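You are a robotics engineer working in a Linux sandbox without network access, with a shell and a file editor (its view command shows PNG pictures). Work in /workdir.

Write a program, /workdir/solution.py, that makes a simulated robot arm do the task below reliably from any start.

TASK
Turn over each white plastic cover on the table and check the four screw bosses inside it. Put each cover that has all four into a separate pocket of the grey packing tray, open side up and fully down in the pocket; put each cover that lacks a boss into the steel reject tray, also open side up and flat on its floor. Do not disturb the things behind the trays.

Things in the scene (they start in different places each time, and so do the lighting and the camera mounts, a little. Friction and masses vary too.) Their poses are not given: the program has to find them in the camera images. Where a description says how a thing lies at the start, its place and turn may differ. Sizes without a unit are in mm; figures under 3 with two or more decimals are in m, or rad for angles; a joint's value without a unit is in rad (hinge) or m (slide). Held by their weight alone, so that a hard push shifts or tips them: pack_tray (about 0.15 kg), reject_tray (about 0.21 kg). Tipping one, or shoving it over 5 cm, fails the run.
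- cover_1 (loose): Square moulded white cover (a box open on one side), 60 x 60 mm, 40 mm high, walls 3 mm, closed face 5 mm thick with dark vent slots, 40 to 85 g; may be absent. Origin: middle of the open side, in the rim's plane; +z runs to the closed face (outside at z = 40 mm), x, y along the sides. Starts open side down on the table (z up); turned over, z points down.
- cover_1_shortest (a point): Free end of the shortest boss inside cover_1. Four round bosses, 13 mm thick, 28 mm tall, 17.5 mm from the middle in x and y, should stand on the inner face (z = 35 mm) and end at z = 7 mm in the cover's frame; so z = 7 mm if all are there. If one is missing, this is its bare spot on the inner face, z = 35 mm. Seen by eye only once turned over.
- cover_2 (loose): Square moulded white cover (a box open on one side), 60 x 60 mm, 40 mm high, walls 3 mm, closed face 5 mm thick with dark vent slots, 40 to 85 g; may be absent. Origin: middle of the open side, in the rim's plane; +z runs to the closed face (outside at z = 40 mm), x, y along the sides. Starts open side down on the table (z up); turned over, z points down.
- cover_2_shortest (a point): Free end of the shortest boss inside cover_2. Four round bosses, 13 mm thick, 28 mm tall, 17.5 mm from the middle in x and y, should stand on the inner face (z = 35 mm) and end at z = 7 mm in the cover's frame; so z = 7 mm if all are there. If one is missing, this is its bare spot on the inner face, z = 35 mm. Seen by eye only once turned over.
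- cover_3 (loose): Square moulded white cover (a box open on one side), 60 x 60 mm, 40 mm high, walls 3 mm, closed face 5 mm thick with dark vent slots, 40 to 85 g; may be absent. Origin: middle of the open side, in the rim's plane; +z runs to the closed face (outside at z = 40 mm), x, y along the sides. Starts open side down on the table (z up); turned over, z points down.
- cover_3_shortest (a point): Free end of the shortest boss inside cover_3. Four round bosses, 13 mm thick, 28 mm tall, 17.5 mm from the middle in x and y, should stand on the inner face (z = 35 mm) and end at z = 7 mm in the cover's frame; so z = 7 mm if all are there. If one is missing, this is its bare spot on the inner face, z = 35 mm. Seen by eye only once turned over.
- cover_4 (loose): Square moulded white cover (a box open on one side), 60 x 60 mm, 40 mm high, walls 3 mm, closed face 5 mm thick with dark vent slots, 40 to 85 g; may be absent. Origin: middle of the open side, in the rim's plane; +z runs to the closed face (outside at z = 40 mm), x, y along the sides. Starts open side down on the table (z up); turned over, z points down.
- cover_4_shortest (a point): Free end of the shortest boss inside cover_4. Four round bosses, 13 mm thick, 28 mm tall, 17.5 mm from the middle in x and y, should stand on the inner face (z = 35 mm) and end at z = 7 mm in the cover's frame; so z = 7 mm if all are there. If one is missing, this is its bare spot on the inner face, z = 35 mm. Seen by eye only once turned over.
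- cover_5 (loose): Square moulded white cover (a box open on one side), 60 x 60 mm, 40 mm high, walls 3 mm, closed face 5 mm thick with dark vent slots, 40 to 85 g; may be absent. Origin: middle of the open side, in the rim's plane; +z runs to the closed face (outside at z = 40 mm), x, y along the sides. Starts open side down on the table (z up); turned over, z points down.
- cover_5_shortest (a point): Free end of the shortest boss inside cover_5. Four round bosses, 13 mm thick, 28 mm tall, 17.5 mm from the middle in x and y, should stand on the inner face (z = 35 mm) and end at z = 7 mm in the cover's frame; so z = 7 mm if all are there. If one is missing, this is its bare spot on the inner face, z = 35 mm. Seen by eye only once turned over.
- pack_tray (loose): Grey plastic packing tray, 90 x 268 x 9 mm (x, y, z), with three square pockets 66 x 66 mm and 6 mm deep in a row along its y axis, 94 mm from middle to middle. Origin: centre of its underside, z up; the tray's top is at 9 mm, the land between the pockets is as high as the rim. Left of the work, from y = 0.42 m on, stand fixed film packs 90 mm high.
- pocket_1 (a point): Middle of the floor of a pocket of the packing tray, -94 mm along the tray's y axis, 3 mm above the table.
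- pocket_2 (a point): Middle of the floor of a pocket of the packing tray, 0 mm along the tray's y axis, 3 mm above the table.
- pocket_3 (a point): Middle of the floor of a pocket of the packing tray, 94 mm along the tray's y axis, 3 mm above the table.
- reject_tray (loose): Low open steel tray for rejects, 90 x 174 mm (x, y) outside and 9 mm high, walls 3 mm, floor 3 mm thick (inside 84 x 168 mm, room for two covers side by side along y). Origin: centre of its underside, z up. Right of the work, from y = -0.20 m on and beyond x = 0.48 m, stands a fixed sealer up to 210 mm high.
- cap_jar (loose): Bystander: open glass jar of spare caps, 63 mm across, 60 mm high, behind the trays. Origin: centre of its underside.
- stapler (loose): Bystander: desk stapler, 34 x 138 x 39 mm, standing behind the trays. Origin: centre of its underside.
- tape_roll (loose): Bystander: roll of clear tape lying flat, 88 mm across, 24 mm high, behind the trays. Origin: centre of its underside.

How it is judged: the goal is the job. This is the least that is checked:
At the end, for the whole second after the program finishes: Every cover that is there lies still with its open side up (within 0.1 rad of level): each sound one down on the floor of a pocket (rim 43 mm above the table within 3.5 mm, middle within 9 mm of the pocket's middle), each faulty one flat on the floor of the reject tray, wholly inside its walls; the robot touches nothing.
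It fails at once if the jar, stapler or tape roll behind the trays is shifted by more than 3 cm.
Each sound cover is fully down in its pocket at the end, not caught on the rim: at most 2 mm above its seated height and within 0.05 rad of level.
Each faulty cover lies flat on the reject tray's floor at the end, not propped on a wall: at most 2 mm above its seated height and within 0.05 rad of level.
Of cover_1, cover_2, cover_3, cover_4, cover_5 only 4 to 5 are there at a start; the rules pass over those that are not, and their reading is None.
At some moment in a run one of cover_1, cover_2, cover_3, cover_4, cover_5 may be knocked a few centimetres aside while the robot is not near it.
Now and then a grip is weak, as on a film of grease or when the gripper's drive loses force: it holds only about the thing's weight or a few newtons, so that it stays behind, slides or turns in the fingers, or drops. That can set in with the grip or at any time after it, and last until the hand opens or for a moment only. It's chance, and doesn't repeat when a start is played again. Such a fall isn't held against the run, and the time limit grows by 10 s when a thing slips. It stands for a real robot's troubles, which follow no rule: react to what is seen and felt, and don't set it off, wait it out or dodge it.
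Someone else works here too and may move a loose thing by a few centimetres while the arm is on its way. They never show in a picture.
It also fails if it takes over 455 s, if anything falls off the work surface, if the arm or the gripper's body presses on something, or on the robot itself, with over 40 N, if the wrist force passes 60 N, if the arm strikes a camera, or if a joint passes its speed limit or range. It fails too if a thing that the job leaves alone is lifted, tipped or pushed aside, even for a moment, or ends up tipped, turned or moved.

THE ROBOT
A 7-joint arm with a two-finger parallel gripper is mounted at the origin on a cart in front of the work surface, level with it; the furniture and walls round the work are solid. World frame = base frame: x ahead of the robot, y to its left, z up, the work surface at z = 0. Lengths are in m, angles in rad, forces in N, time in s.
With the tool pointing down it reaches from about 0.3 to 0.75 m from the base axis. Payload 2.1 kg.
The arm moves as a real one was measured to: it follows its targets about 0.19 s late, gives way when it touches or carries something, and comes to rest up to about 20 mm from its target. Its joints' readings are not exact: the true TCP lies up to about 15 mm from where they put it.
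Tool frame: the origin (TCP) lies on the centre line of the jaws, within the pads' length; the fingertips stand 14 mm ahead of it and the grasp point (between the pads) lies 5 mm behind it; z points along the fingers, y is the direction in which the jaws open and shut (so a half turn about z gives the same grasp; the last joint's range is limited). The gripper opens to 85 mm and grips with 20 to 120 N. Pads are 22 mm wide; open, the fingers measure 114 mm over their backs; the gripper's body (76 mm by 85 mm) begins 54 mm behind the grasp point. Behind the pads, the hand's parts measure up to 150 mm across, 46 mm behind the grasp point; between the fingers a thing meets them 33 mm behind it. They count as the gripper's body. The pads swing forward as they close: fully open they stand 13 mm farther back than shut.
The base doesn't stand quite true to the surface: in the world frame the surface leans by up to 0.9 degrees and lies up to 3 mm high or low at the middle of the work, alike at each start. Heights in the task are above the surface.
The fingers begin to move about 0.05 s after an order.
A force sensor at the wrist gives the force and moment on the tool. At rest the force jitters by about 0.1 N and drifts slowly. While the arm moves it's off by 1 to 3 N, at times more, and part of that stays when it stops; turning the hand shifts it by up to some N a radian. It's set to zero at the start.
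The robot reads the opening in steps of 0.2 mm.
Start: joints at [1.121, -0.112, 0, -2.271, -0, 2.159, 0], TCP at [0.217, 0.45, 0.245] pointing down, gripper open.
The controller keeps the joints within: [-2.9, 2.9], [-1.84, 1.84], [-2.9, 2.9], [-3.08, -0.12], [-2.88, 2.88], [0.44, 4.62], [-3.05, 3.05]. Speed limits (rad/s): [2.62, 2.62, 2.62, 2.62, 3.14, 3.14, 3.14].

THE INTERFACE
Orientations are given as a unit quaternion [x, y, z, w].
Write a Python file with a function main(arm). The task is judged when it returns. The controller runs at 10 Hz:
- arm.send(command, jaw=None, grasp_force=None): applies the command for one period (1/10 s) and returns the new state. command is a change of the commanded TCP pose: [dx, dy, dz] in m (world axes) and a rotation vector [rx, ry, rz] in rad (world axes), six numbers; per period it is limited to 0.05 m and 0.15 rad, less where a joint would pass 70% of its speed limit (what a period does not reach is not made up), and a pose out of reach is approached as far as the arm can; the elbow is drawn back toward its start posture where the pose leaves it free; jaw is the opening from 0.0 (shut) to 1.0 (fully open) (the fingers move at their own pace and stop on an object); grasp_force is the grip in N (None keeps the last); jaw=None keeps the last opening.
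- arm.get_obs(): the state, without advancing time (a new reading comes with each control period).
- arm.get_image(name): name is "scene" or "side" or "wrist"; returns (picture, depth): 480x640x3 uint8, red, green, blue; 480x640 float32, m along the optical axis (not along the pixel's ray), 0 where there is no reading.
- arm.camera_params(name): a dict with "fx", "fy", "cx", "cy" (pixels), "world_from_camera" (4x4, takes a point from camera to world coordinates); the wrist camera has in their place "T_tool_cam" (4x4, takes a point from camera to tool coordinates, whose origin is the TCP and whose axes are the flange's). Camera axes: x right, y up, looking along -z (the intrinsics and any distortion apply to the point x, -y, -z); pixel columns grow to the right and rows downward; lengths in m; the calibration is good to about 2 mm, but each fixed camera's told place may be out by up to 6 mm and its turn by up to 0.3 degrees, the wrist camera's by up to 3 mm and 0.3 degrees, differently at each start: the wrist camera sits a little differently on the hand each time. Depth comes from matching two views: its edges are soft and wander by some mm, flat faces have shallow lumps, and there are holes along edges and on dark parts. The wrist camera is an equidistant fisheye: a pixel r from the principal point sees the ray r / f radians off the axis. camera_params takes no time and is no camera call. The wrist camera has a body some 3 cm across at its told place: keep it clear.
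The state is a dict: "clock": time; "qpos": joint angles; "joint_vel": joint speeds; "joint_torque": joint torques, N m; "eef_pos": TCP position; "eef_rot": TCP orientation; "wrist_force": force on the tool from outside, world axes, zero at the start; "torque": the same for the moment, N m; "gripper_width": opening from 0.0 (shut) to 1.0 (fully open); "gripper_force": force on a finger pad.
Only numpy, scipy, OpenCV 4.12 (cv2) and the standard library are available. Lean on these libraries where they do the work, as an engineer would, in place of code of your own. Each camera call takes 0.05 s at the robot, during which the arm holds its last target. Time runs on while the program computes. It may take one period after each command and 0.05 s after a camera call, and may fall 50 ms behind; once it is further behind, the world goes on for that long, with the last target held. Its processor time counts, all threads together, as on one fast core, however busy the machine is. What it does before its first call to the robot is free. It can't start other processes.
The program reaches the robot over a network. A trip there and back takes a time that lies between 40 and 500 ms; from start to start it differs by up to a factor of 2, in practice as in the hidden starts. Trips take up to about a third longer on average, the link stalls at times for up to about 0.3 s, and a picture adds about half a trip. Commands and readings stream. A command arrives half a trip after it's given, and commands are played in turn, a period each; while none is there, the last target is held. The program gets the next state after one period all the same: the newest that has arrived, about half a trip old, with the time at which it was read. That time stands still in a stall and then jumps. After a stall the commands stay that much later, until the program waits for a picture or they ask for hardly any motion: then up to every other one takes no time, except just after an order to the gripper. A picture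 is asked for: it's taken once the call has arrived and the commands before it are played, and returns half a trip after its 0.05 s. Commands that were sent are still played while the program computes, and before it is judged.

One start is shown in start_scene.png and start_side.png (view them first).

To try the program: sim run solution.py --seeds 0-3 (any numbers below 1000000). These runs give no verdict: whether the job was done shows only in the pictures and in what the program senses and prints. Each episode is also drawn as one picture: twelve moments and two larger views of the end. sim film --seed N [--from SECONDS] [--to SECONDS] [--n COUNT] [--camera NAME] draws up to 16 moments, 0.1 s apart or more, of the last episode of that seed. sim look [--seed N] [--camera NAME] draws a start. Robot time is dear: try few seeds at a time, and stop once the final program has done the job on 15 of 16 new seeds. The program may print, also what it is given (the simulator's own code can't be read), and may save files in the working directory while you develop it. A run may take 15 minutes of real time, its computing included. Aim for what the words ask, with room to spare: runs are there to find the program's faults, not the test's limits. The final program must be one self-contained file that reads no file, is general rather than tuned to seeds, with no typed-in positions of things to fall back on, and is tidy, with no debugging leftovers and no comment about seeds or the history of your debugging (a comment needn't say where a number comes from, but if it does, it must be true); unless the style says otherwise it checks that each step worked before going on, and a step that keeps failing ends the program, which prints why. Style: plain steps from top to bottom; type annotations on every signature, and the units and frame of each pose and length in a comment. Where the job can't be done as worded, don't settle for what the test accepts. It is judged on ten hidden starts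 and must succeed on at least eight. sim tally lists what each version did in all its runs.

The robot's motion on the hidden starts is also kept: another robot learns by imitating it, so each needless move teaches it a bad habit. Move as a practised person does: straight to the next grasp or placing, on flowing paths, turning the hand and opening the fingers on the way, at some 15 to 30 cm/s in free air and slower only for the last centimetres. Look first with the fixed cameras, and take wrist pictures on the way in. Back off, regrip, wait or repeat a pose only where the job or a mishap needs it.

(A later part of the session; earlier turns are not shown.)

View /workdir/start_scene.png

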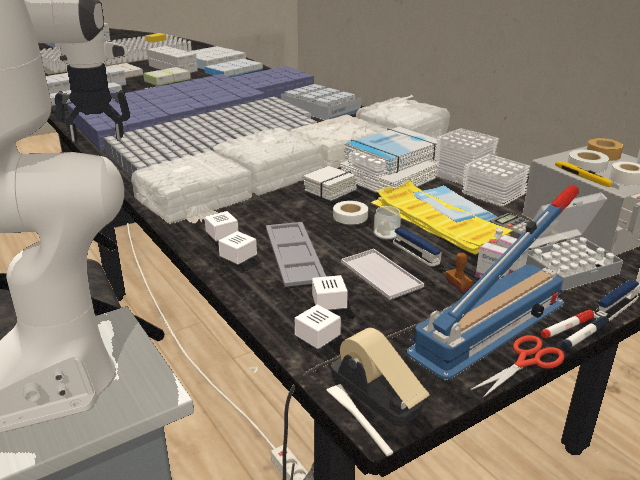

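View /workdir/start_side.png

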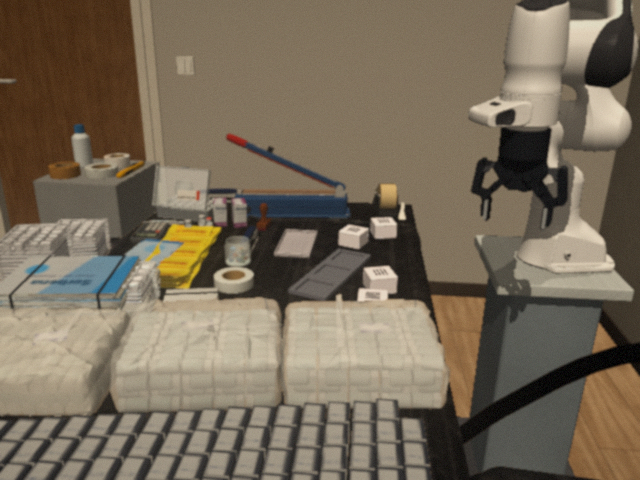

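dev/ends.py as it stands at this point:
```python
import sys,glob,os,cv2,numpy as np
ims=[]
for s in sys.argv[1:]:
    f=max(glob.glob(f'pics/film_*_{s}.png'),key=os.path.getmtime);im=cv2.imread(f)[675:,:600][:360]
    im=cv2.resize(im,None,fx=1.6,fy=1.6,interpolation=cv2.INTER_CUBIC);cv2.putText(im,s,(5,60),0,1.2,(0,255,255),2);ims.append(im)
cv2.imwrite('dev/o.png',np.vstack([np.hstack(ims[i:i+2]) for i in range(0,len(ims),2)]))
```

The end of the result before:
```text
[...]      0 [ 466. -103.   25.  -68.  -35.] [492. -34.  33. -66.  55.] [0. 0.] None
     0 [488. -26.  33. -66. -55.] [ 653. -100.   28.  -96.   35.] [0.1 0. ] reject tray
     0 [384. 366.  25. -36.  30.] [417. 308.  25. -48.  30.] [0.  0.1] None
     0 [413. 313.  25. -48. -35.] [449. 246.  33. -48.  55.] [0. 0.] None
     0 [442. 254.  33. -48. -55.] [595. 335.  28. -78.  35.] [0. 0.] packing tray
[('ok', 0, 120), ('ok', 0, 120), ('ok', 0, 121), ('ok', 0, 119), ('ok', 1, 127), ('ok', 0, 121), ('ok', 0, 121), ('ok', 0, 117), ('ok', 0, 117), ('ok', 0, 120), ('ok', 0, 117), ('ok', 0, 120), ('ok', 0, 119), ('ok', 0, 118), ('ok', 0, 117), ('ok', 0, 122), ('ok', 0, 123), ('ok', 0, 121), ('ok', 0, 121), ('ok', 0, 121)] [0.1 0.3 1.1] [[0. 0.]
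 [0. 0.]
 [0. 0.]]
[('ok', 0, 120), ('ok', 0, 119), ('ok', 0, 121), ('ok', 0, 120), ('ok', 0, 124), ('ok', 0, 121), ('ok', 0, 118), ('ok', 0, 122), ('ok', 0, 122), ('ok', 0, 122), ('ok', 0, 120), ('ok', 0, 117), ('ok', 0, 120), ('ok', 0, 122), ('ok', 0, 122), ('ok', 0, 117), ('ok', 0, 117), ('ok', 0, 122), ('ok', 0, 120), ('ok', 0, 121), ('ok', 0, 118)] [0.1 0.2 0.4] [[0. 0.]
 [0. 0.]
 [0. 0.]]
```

```bash
cd /workdir && md5sum solution.py; sim run solution.py --seeds 34,36-38 | tee dev/f5.txt; python3 dev/ends.py 34 36 37 38
```

View /workdir/dev/o.png

```text
de75f1b5bcf025a7281a94f773693391  solution.py
seed 34: ran (148.56 s, 4.23 s of it while the program computed)
  peaks (forces smoothed over 0.04 s; joint_speed as a share of its limit): {'wrist_N': 6.88, 'joint_speed': 0.42}
  printed:
    112 s: the cover slipped out of the fingers.
    Done. Of 4 covers, 3 are packed and 1 rejected.
seed 36: ran (135.1 s, 3.61 s of it while the program computed)
  peaks (forces smoothed over 0.04 s; joint_speed as a share of its limit): {'wrist_N': 6.23, 'joint_speed': 0.41}; upsets: ['cover_3 knocked at 62.3 s']
  printed:
    8 s: the cover slipped out of the fingers.
    29 s: the cover slipped out of the fingers.
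    Done. Of 4 covers, 2 are packed and 2 rejected.
seed 37: ran (119.84 s, 3.35 s of it while the program computed)
  peaks (forces smoothed over 0.04 s; joint_speed as a share of its limit): {'wrist_N': 6.23, 'joint_speed': 0.46}
  printed:
    Done. Of 4 covers, 2 are packed and 2 rejected.
seed 38: ran (132.42 s, 3.12 s of it while the program computed)
  peaks (forces smoothed over 0.04 s; joint_speed as a share of its limit): {'wrist_N': 5.58, 'joint_speed': 0.44}; upsets: ['pack_tray was moved 34 mm at 4.0 s']
  printed:
    Done. Of 4 covers, 2 are packed and 2 rejected.
seed 34 drawn, picture: /workdir/pics/film_96_34.png
seed 36 drawn, picture: /workdir/pics/film_96_36.png
seed 37 drawn, picture: /workdir/pics/film_96_37.png
seed 38 drawn, picture: /workdir/pics/film_96_38.png
4 run
```

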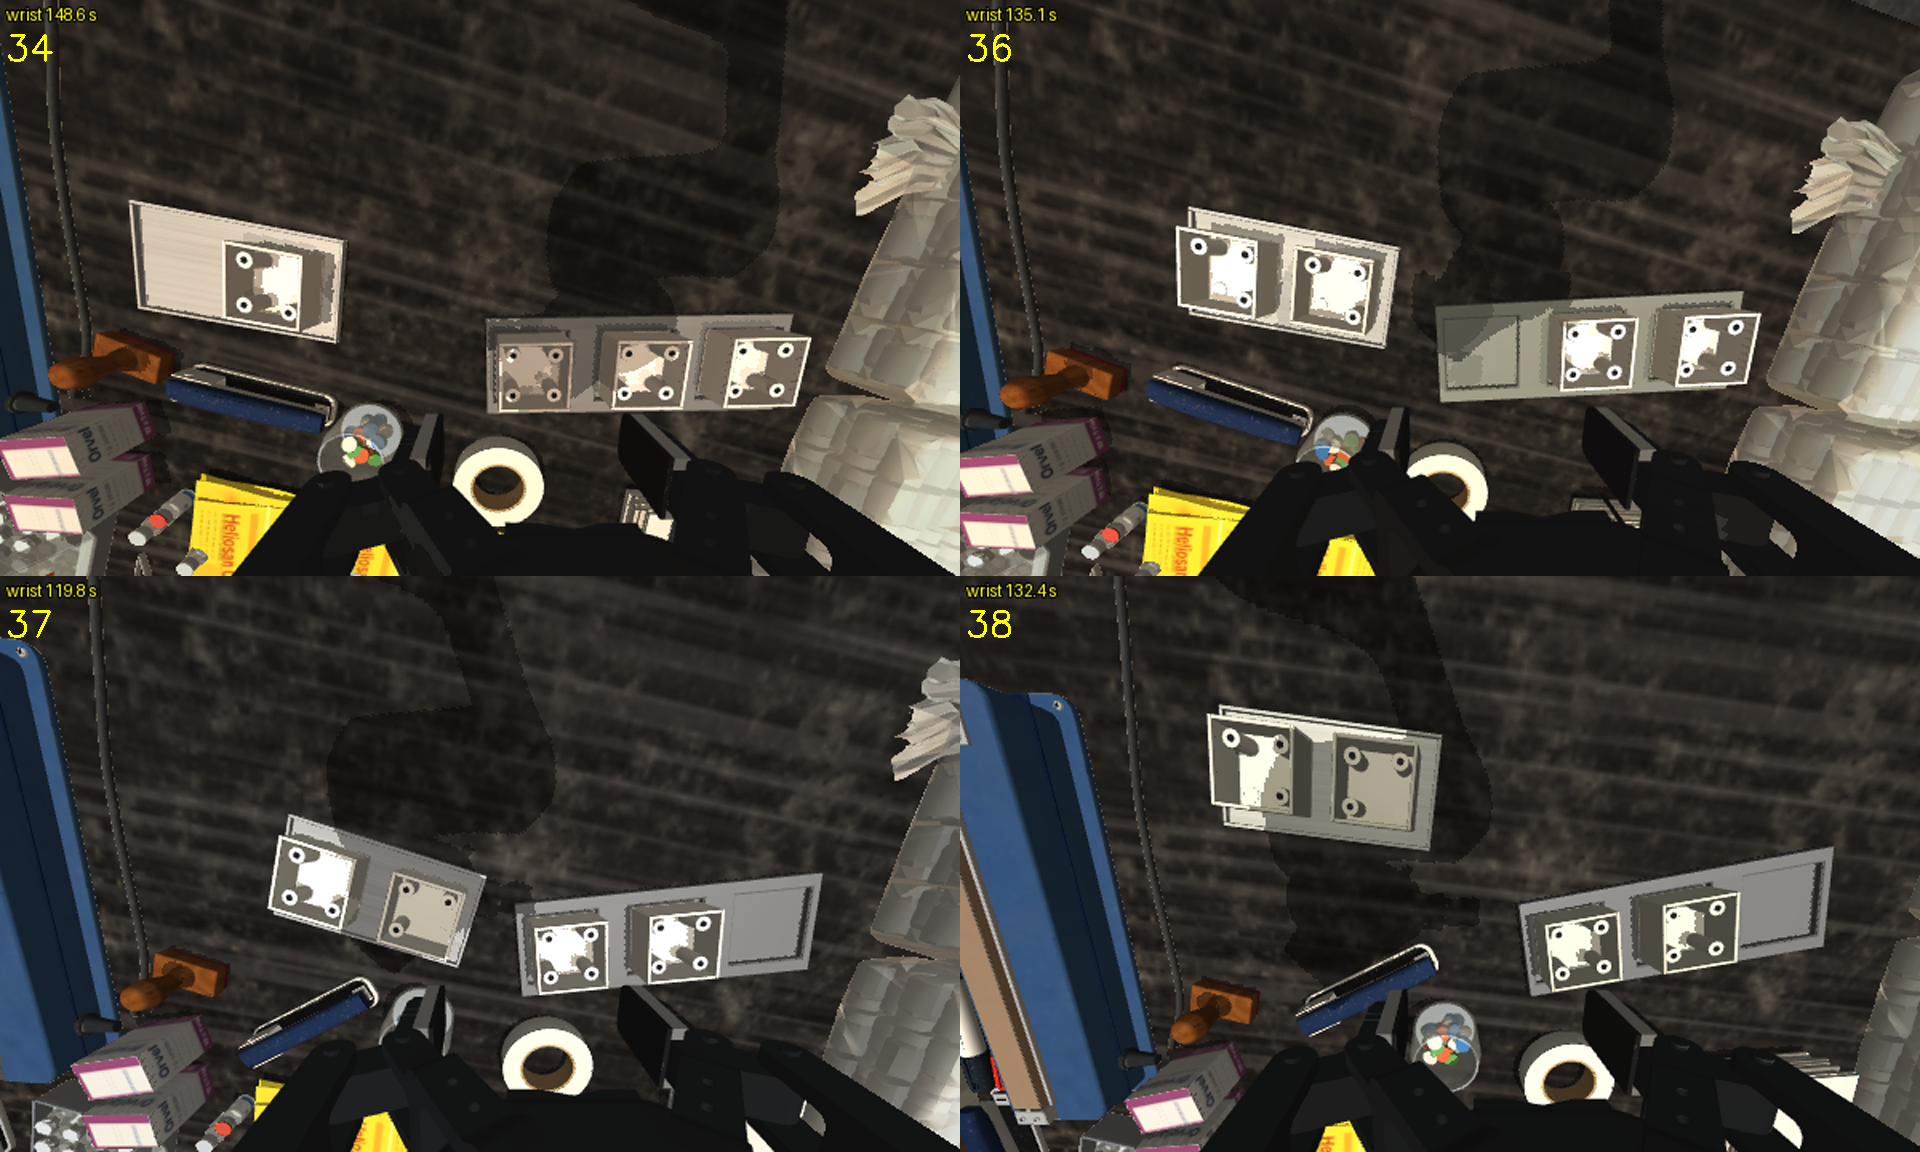

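```bash
cd /workdir && sim run solution.py --seeds 39-42 | tee dev/f6.txt; python3 dev/ends.py 39 40 41 42
```

View /workdir/dev/o.png

```text
seed 39: ran (128.65 s, 2.99 s of it while the program computed)
  peaks (forces smoothed over 0.04 s; joint_speed as a share of its limit): {'wrist_N': 7.47, 'joint_speed': 0.43}
  printed:
    Done. Of 4 covers, 3 are packed and 1 rejected.
seed 40: ran (152.07 s, 3.6 s of it while the program computed)
  peaks (forces smoothed over 0.04 s; joint_speed as a share of its limit): {'wrist_N': 6.62, 'joint_speed': 0.44}; upsets: ['cover_4 knocked at 107.9 s']
  printed:
    Done. Of 5 covers, 3 are packed and 2 rejected.
seed 41: ran (147.72 s, 4.62 s of it while the program computed)
  peaks (forces smoothed over 0.04 s; joint_speed as a share of its limit): {'wrist_N': 7.64, 'joint_speed': 0.44}; upsets: ['cover_1 was moved 15 mm at 2.3 s']
  printed:
    Done. Of 5 covers, 3 are packed and 2 rejected.
seed 42: ran (163.39 s, 3.87 s of it while the program computed)
  peaks (forces smoothed over 0.04 s; joint_speed as a share of its limit): {'wrist_N': 6.15, 'joint_speed': 0.43}; upsets: ['cover_2 knocked at 61.3 s']
  printed:
    Done. Of 5 covers, 3 are packed and 2 rejected.
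seed 39 drawn, picture: /workdir/pics/film_100_39.png
seed 40 drawn, picture: /workdir/pics/film_100_40.png
seed 41 drawn, picture: /workdir/pics/film_100_41.png
seed 42 drawn, picture: /workdir/pics/film_100_42.png
4 run
```

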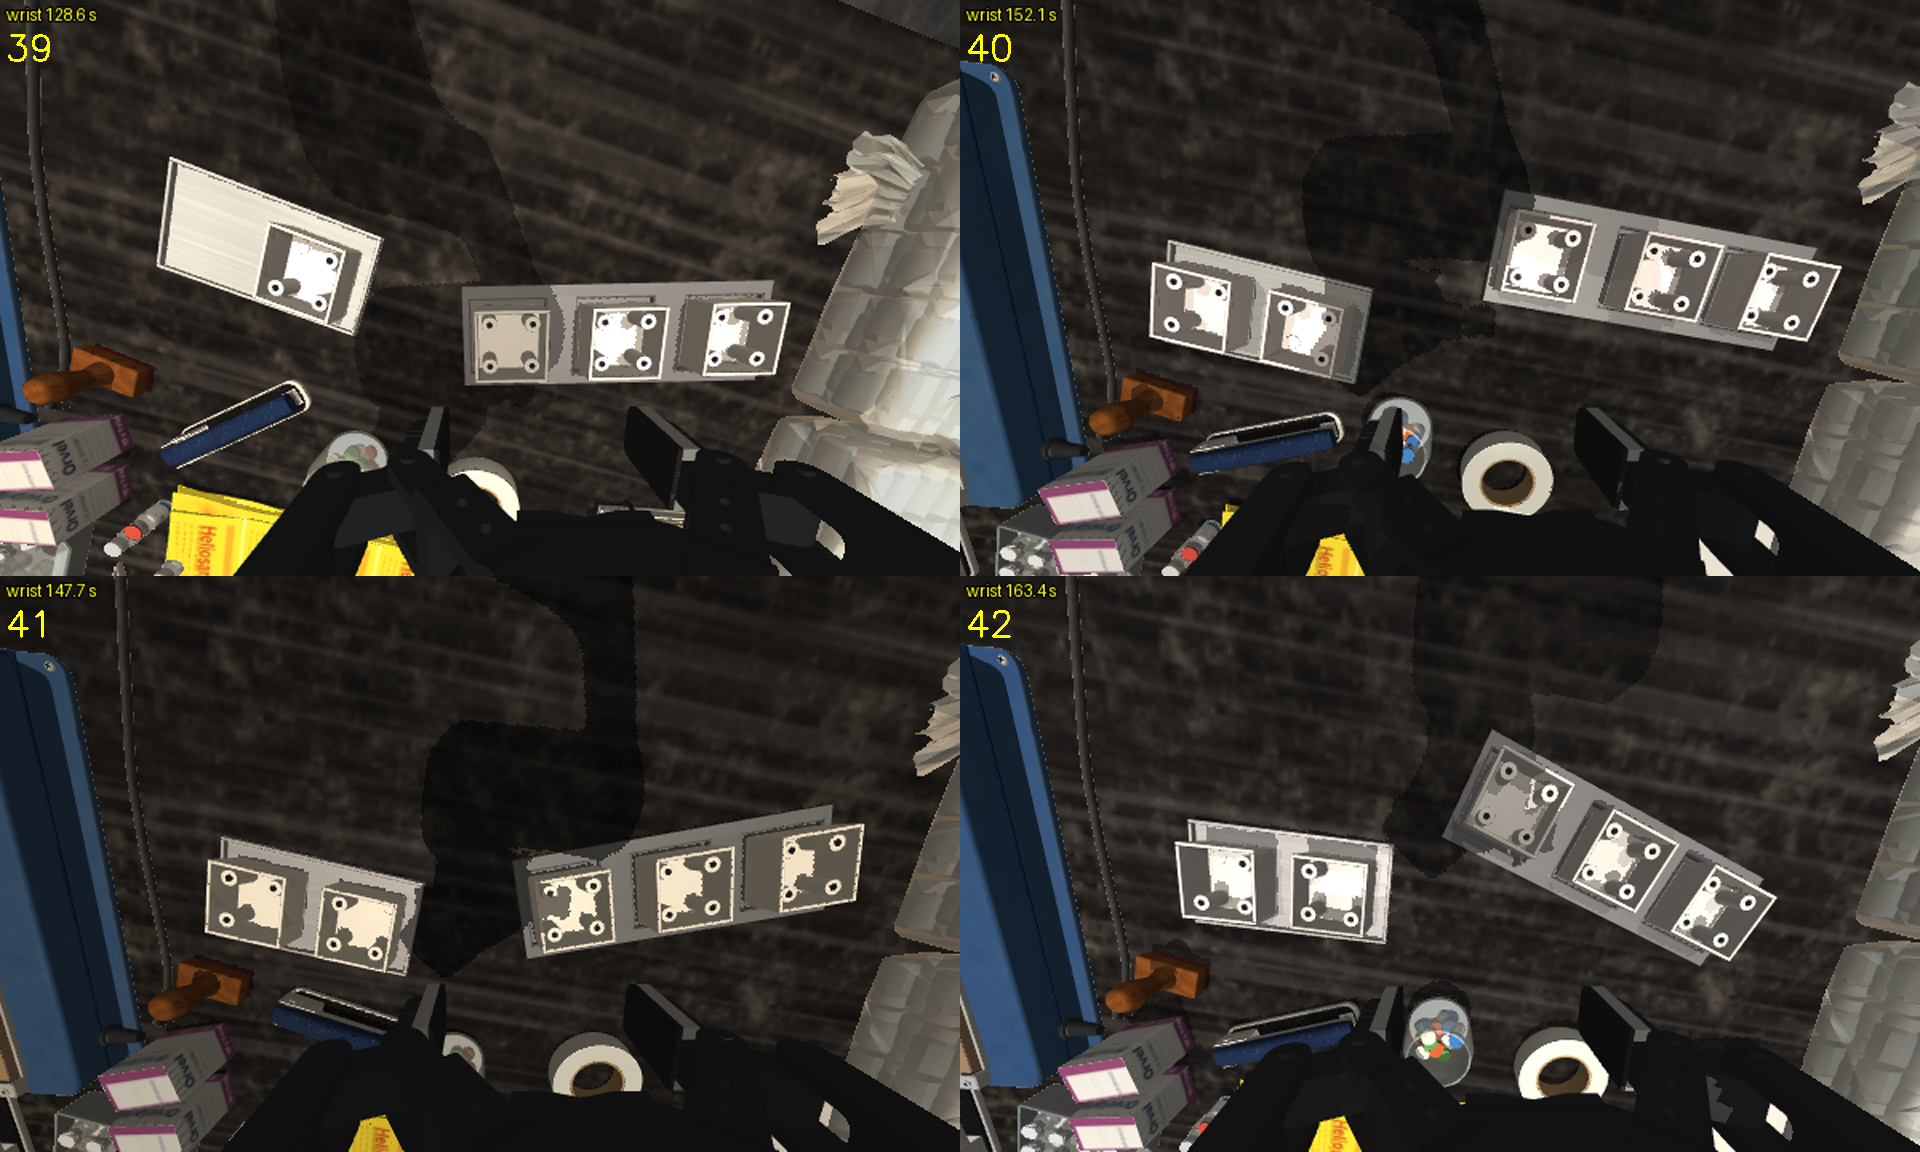

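```bash
cd /workdir && sim run solution.py --seeds 43-46 | tee dev/f7.txt; python3 dev/ends.py 43 44 45 46
```

View /workdir/dev/o.png

```text
seed 43: ran (178.87 s, 5.63 s of it while the program computed)
  peaks (forces smoothed over 0.04 s; joint_speed as a share of its limit): {'wrist_N': 6.85, 'joint_speed': 0.44}; upsets: ['cover_4 knocked at 35.2 s']
  printed:
    23 s: the cover slipped out of the fingers.
    128 s: the reject tray does not match what the wrist camera sees.
    131 s: the reject tray does not match what the wrist camera sees.
    Done. Of 5 covers, 3 are packed and 2 rejected.
seed 44: ran (123.4 s, 3.29 s of it while the program computed)
  peaks (forces smoothed over 0.04 s; joint_speed as a share of its limit): {'wrist_N': 6.02, 'joint_speed': 0.44}; upsets: ['cover_5 knocked at 58.5 s']
  printed:
    103 s: the cover slipped out of the fingers.
    Done. Of 4 covers, 2 are packed and 2 rejected.
seed 45: ran (160.02 s, 4.67 s of it while the program computed)
  peaks (forces smoothed over 0.04 s; joint_speed as a share of its limit): {'wrist_N': 7.0, 'joint_speed': 0.44}; upsets: ['cover_1 knocked at 65.8 s']
  printed:
    Done. Of 5 covers, 3 are packed and 2 rejected.
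seed 46: ran (160.16 s, 4.18 s of it while the program computed)
  peaks (forces smoothed over 0.04 s; joint_speed as a share of its limit): {'wrist_N': 7.03, 'joint_speed': 0.49}; upsets: ['cover_4 knocked at 63.6 s']
  printed:
    85 s: the cover is caught on something.
    Done. Of 5 covers, 3 are packed and 2 rejected.
seed 43 drawn, picture: /workdir/pics/film_104_43.png
seed 44 drawn, picture: /workdir/pics/film_104_44.png
seed 45 drawn, picture: /workdir/pics/film_104_45.png
seed 46 drawn, picture: /workdir/pics/film_104_46.png
4 run
```

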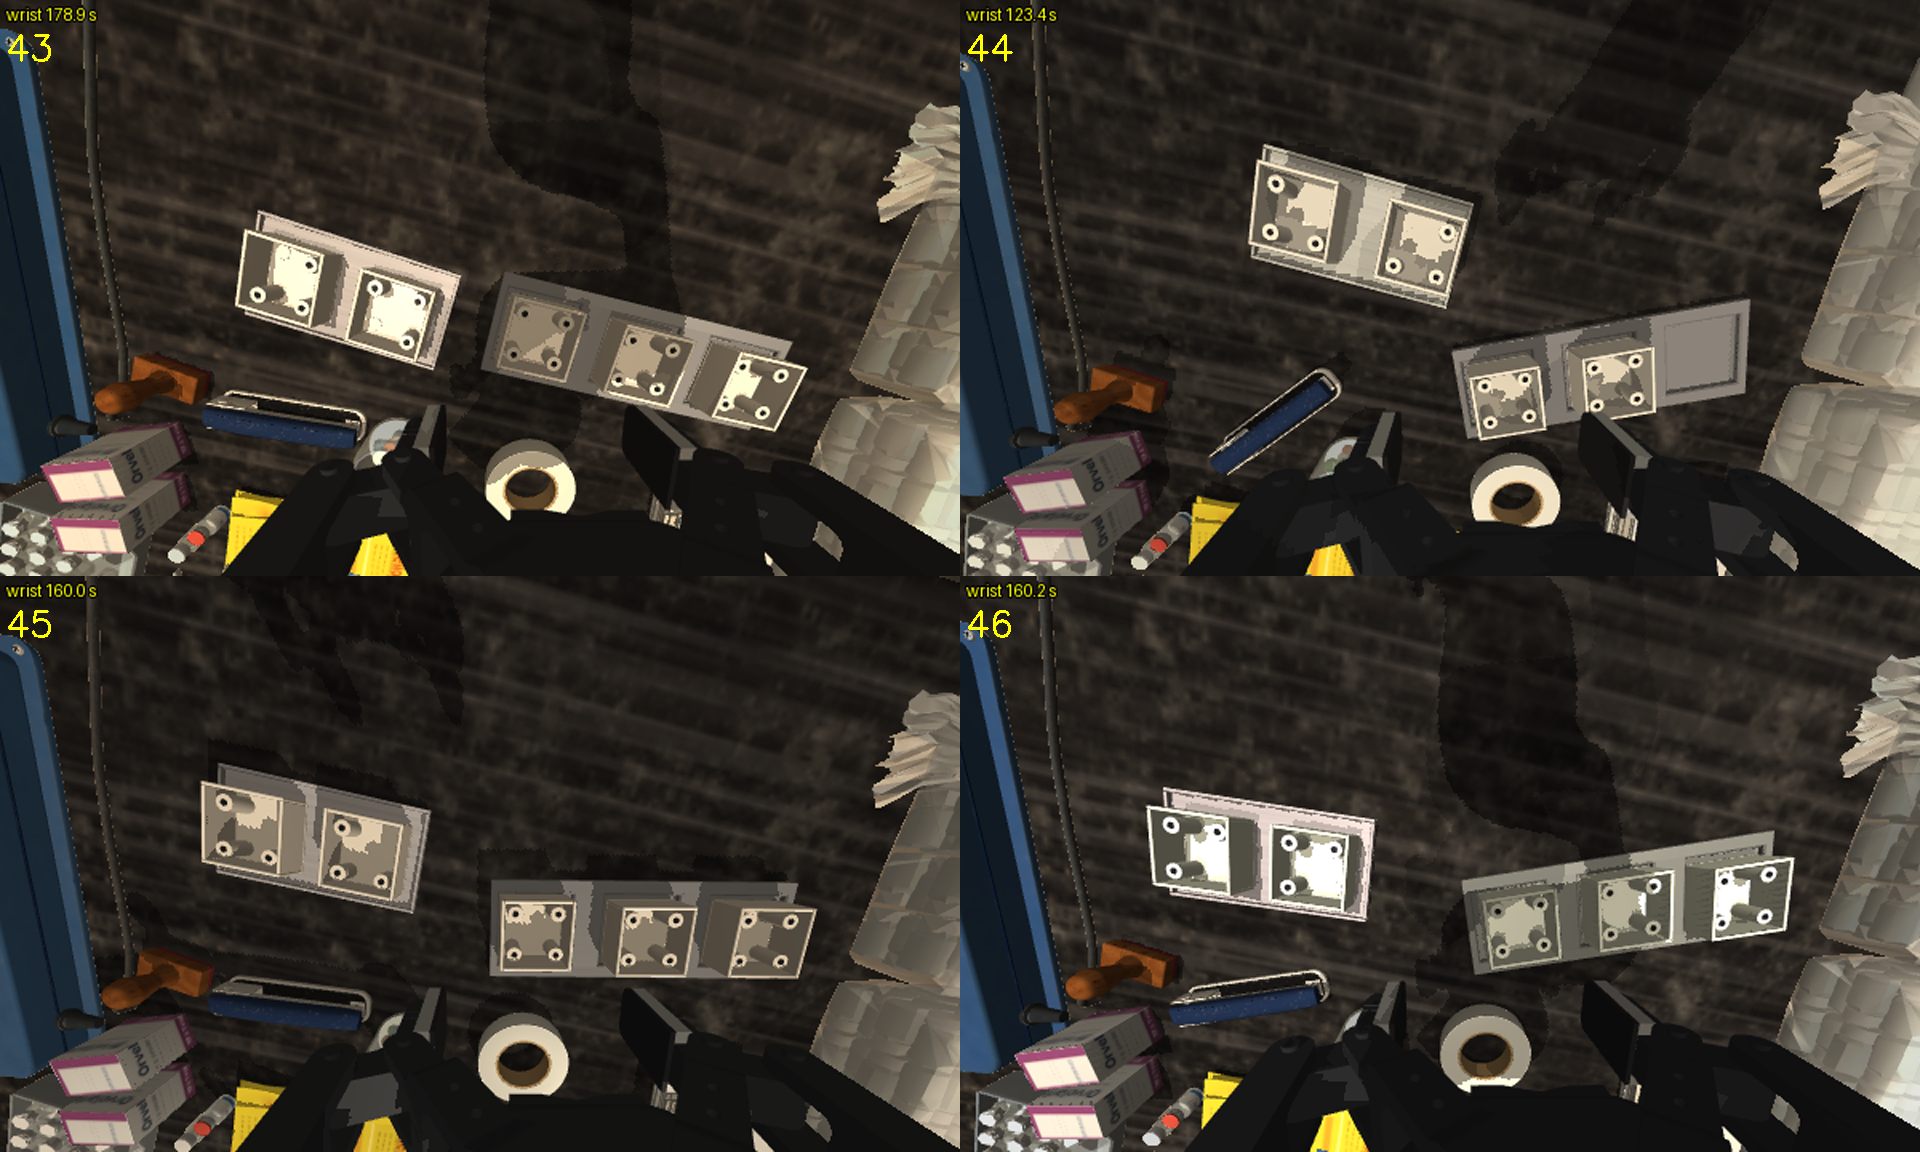

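```bash
cd /workdir && sim film --seed 43 --from 126 --to 141 --n 8 --camera wrist; sim film --seed 46 --from 78 --to 92 --n 12 --camera wrist
```

```text
picture: /workdir/pics/part_3_43.png
picture: /workdir/pics/part_4_46.png
```

View /workdir/pics/part_3_43.png

View /workdir/pics/part_4_46.png

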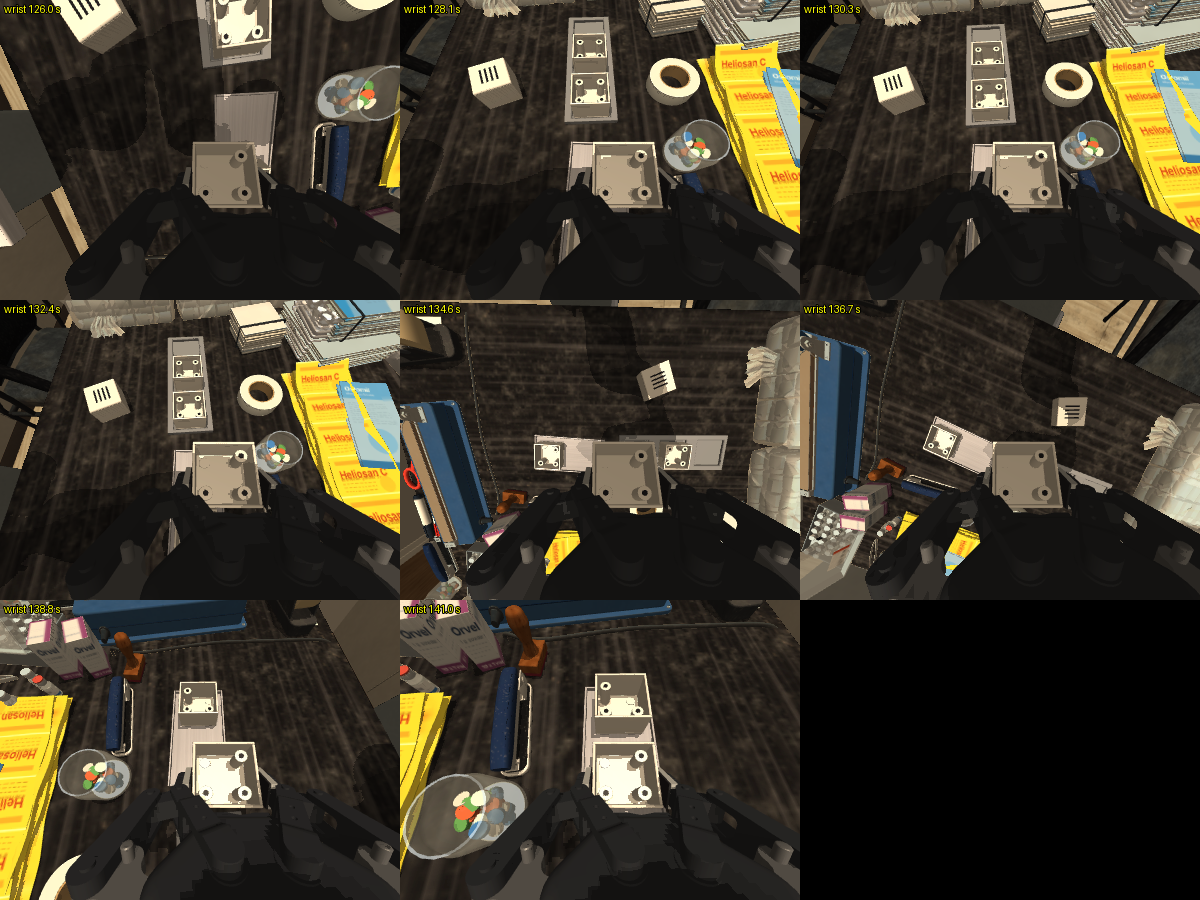

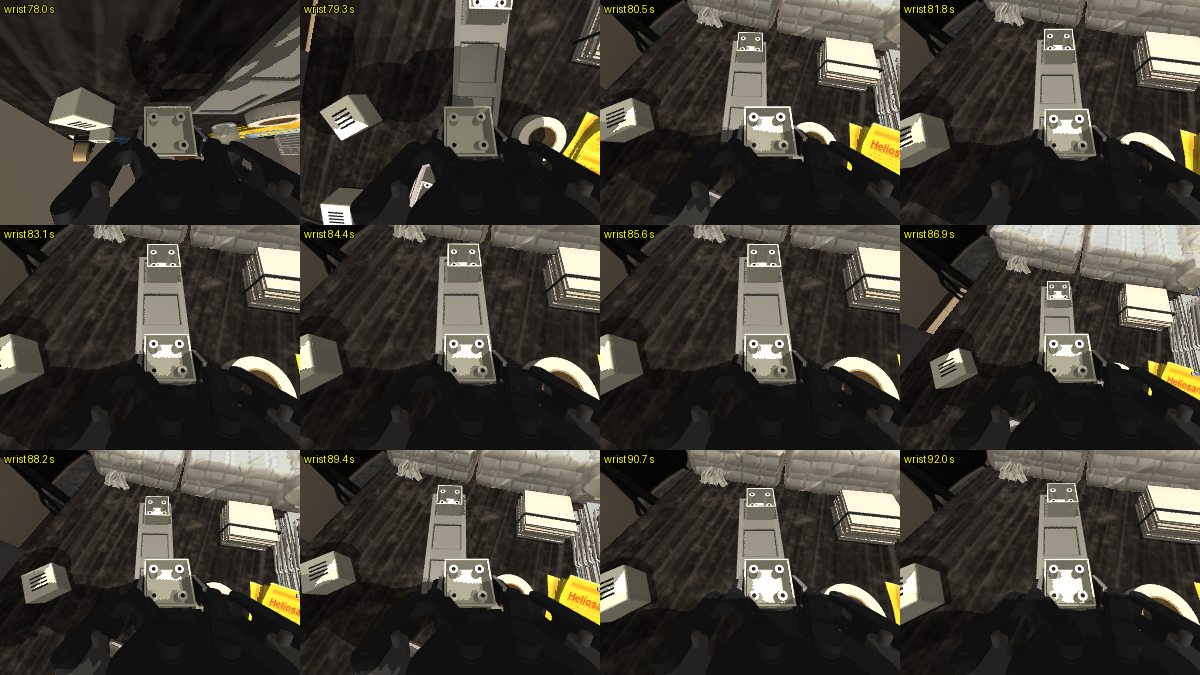

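```bash
cd /workdir && sim run solution.py --seeds 47-51 | tee dev/f8.txt; python3 dev/ends.py 47 48 49 50 51 51; md5sum solution.py; sim tally | tail -8
```

View /workdir/dev/o.png

```text
seed 47: ran (132.15 s, 3.79 s of it while the program computed)
  peaks (forces smoothed over 0.04 s; joint_speed as a share of its limit): {'wrist_N': 7.0, 'joint_speed': 0.43}; upsets: ['cover_1 knocked at 59.4 s']
  printed:
    Done. Of 4 covers, 3 are packed and 1 rejected.
seed 48: ran (162.65 s, 4.08 s of it while the program computed)
  peaks (forces smoothed over 0.04 s; joint_speed as a share of its limit): {'wrist_N': 8.29, 'joint_speed': 0.48}; upsets: ['cover_1 was moved 16 mm at 2.4 s']
  printed:
    Done. Of 5 covers, 3 are packed and 2 rejected.
seed 49: ran (132.26 s, 4.46 s of it while the program computed)
  peaks (forces smoothed over 0.04 s; joint_speed as a share of its limit): {'wrist_N': 7.37, 'joint_speed': 0.45}; upsets: ['cover_1 was moved 26 mm at 3.4 s']
  printed:
    Done. Of 4 covers, 3 are packed and 1 rejected.
seed 50: ran (122.32 s, 4.03 s of it while the program computed)
  peaks (forces smoothed over 0.04 s; joint_speed as a share of its limit): {'wrist_N': 7.87, 'joint_speed': 0.44}
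  printed:
    Done. Of 4 covers, 3 are packed and 1 rejected.
seed 51: ran (162.83 s, 4.8 s of it while the program computed)
  peaks (forces smoothed over 0.04 s; joint_speed as a share of its limit): {'wrist_N': 7.36, 'joint_speed': 0.46}; upsets: ['cover_3 knocked at 59.5 s']
  printed:
    Done. Of 5 covers, 3 are packed and 2 rejected.
seed 47 drawn, picture: /workdir/pics/film_109_47.png
seed 48 drawn, picture: /workdir/pics/film_109_48.png
seed 49 drawn, picture: /workdir/pics/film_109_49.png
seed 50 drawn, picture: /workdir/pics/film_109_50.png
seed 51 drawn, picture: /workdir/pics/film_109_51.png
5 run
de75f1b5bcf025a7281a94f773693391  solution.py
version 9, dev/run.py: 4 runs, on seeds 11-14; peak wrist force 8 N, highest fall 0 mm, largest shift of a thing to be left alone 0 mm
version 10, solution.py: 8 runs, on seeds 20-27; peak wrist force 10 N, highest fall 0 mm, largest shift of a thing to be left alone 0 mm
version 11, dev/run.py: 1 runs, on seeds 25; peak wrist force 10 N, highest fall 0 mm, largest shift of a thing to be left alone 0 mm
version 12, dev/run.py: 1 runs, on seeds 25; peak wrist force 8 N, highest fall 0 mm, largest shift of a thing to be left alone 0 mm
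version 13, dev/run.py: 2 runs, on seeds 15-16; peak wrist force 8 N, highest fall 40 mm, largest shift of a thing to be left alone 0 mm
version 14, solution.py: 8 runs, on seeds 28-35; peak wrist force 7 N, highest fall 0 mm, largest shift of a thing to be left alone 0 mm
version 15, dev/grab2.py: 41 runs, on seeds 34,100-139; peak wrist force 0 N, highest fall 0 mm, largest shift of a thing to be left alone 0 mm
version 16, solution.py as it stands: 17 runs, on seeds 34,36-51; peak wrist force 8 N, highest fall 0 mm, largest shift of a thing to be left alone 0 mm
```

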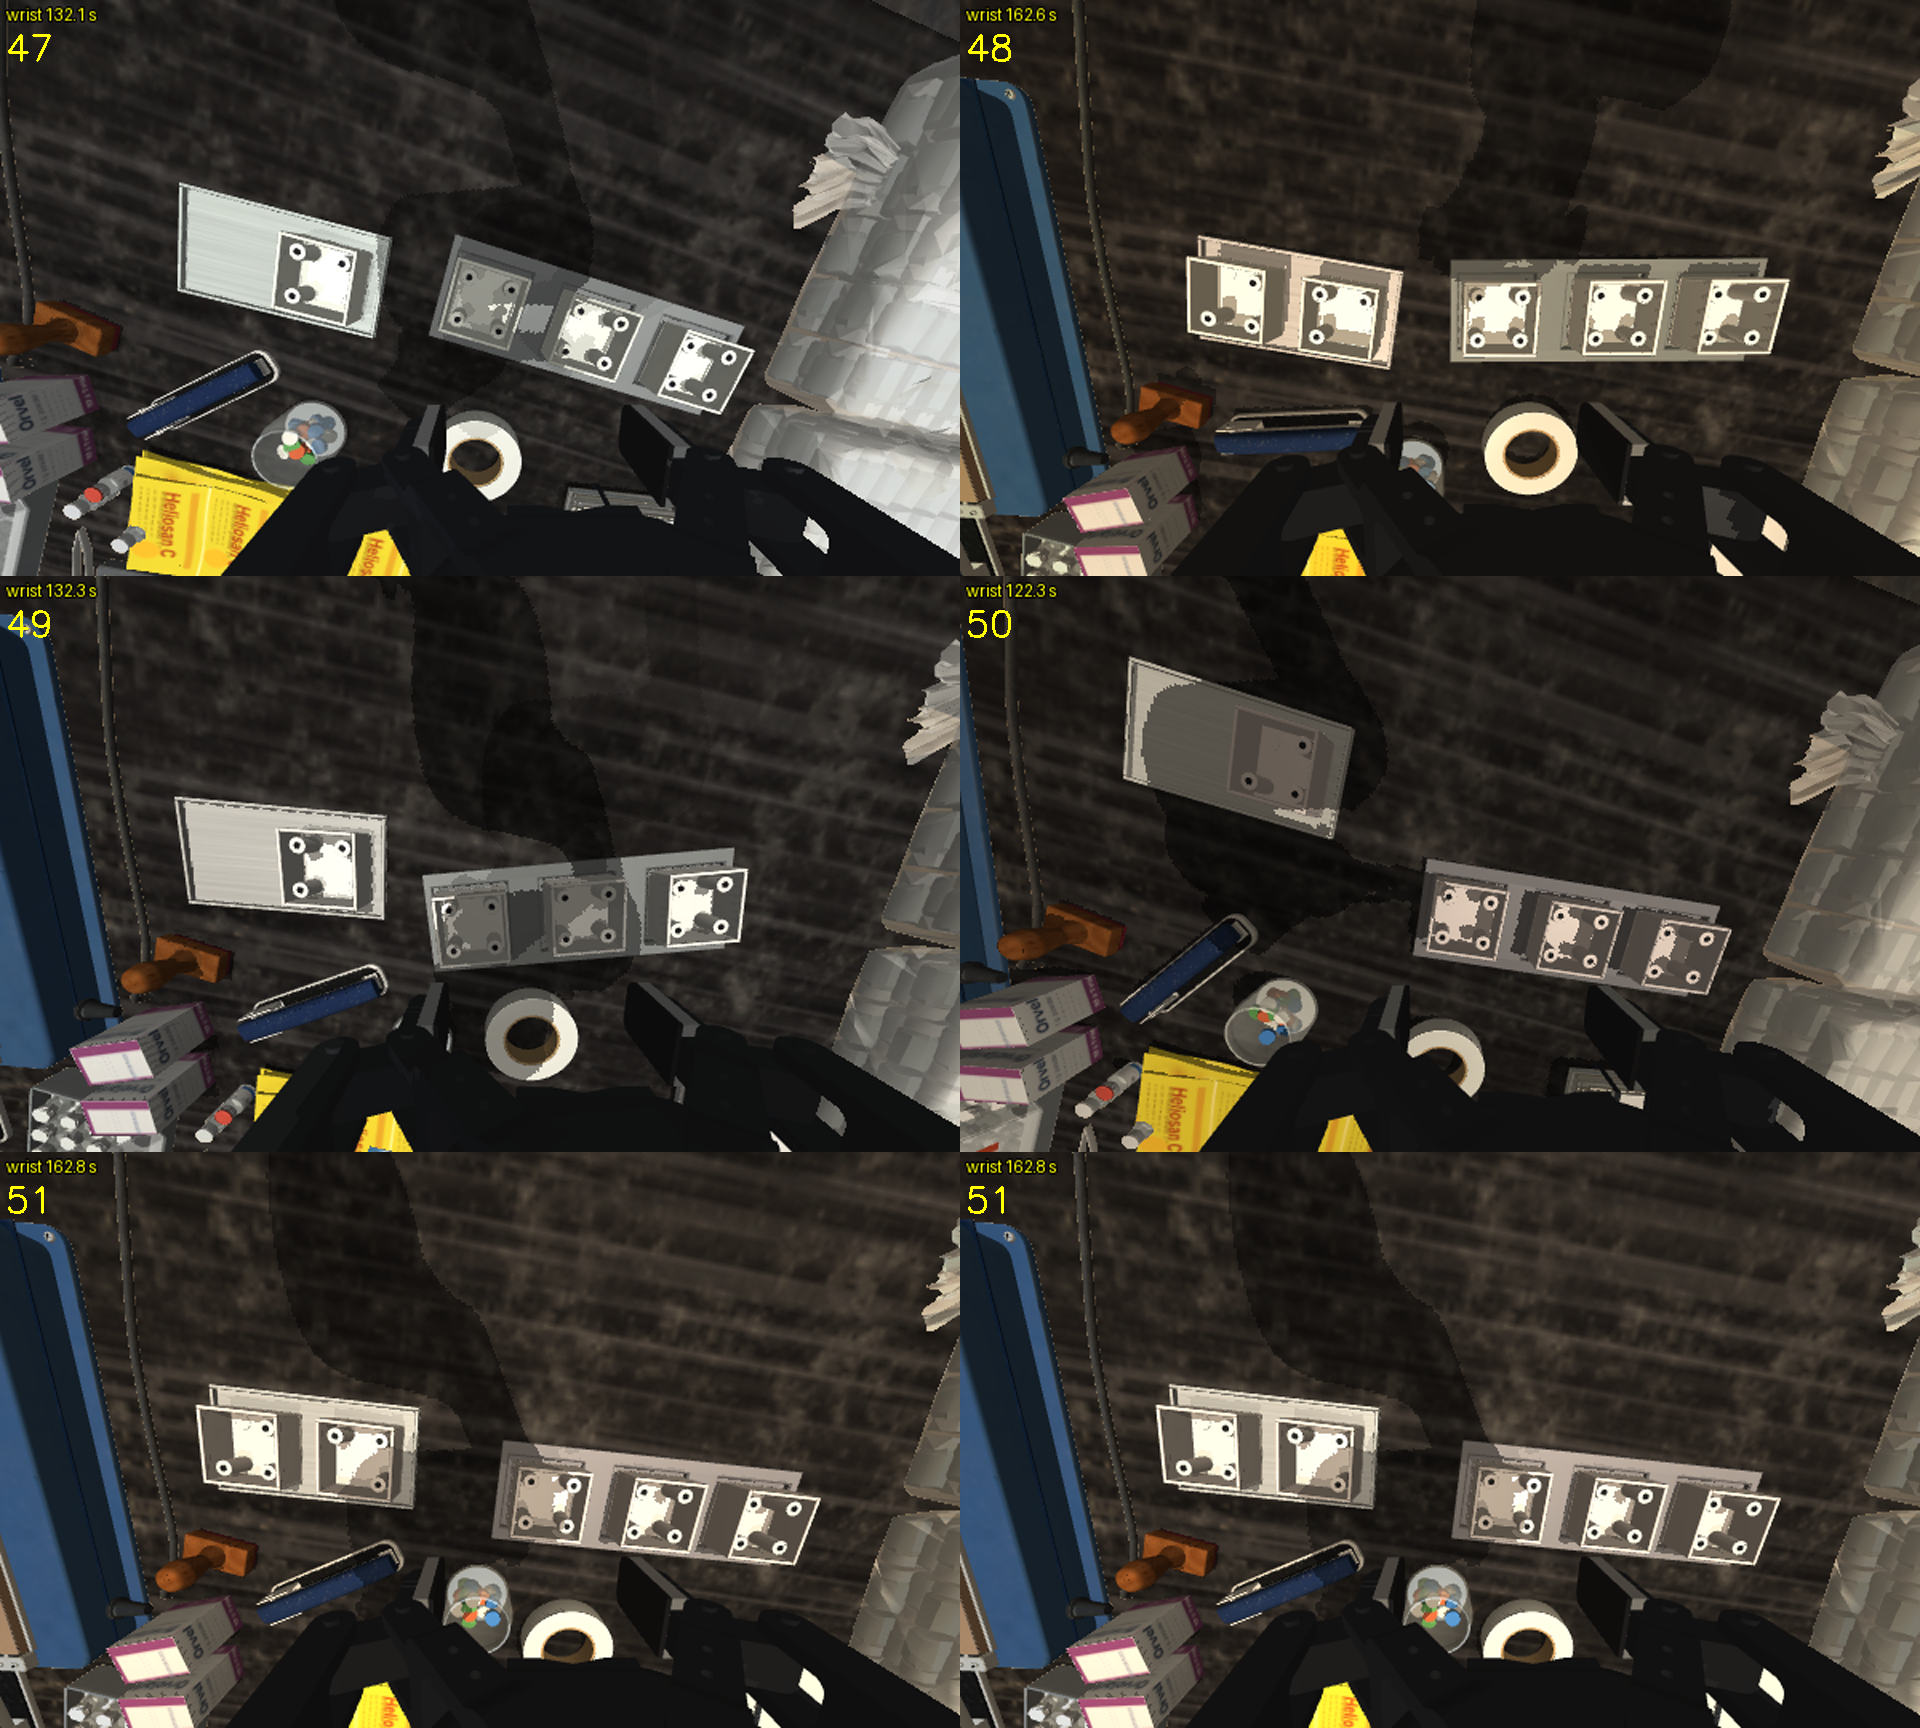

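```bash
cd /workdir && grep -nE 'open\(|pickle|seed |debug|TODO|print\(' solution.py; awk 'length>100' solution.py | wc -l; wc -l solution.py; md5sum solution.py
```

```text
1416:            print(f"{hand.state['clock']:.0f} s: {mishap}.")
1428:        print(f"Stopped: {mishap}.")
1431:    print("Done." if trouble is None else f"Stopped: {trouble}.",
0
1433 solution.py
de75f1b5bcf025a7281a94f773693391  solution.py
```

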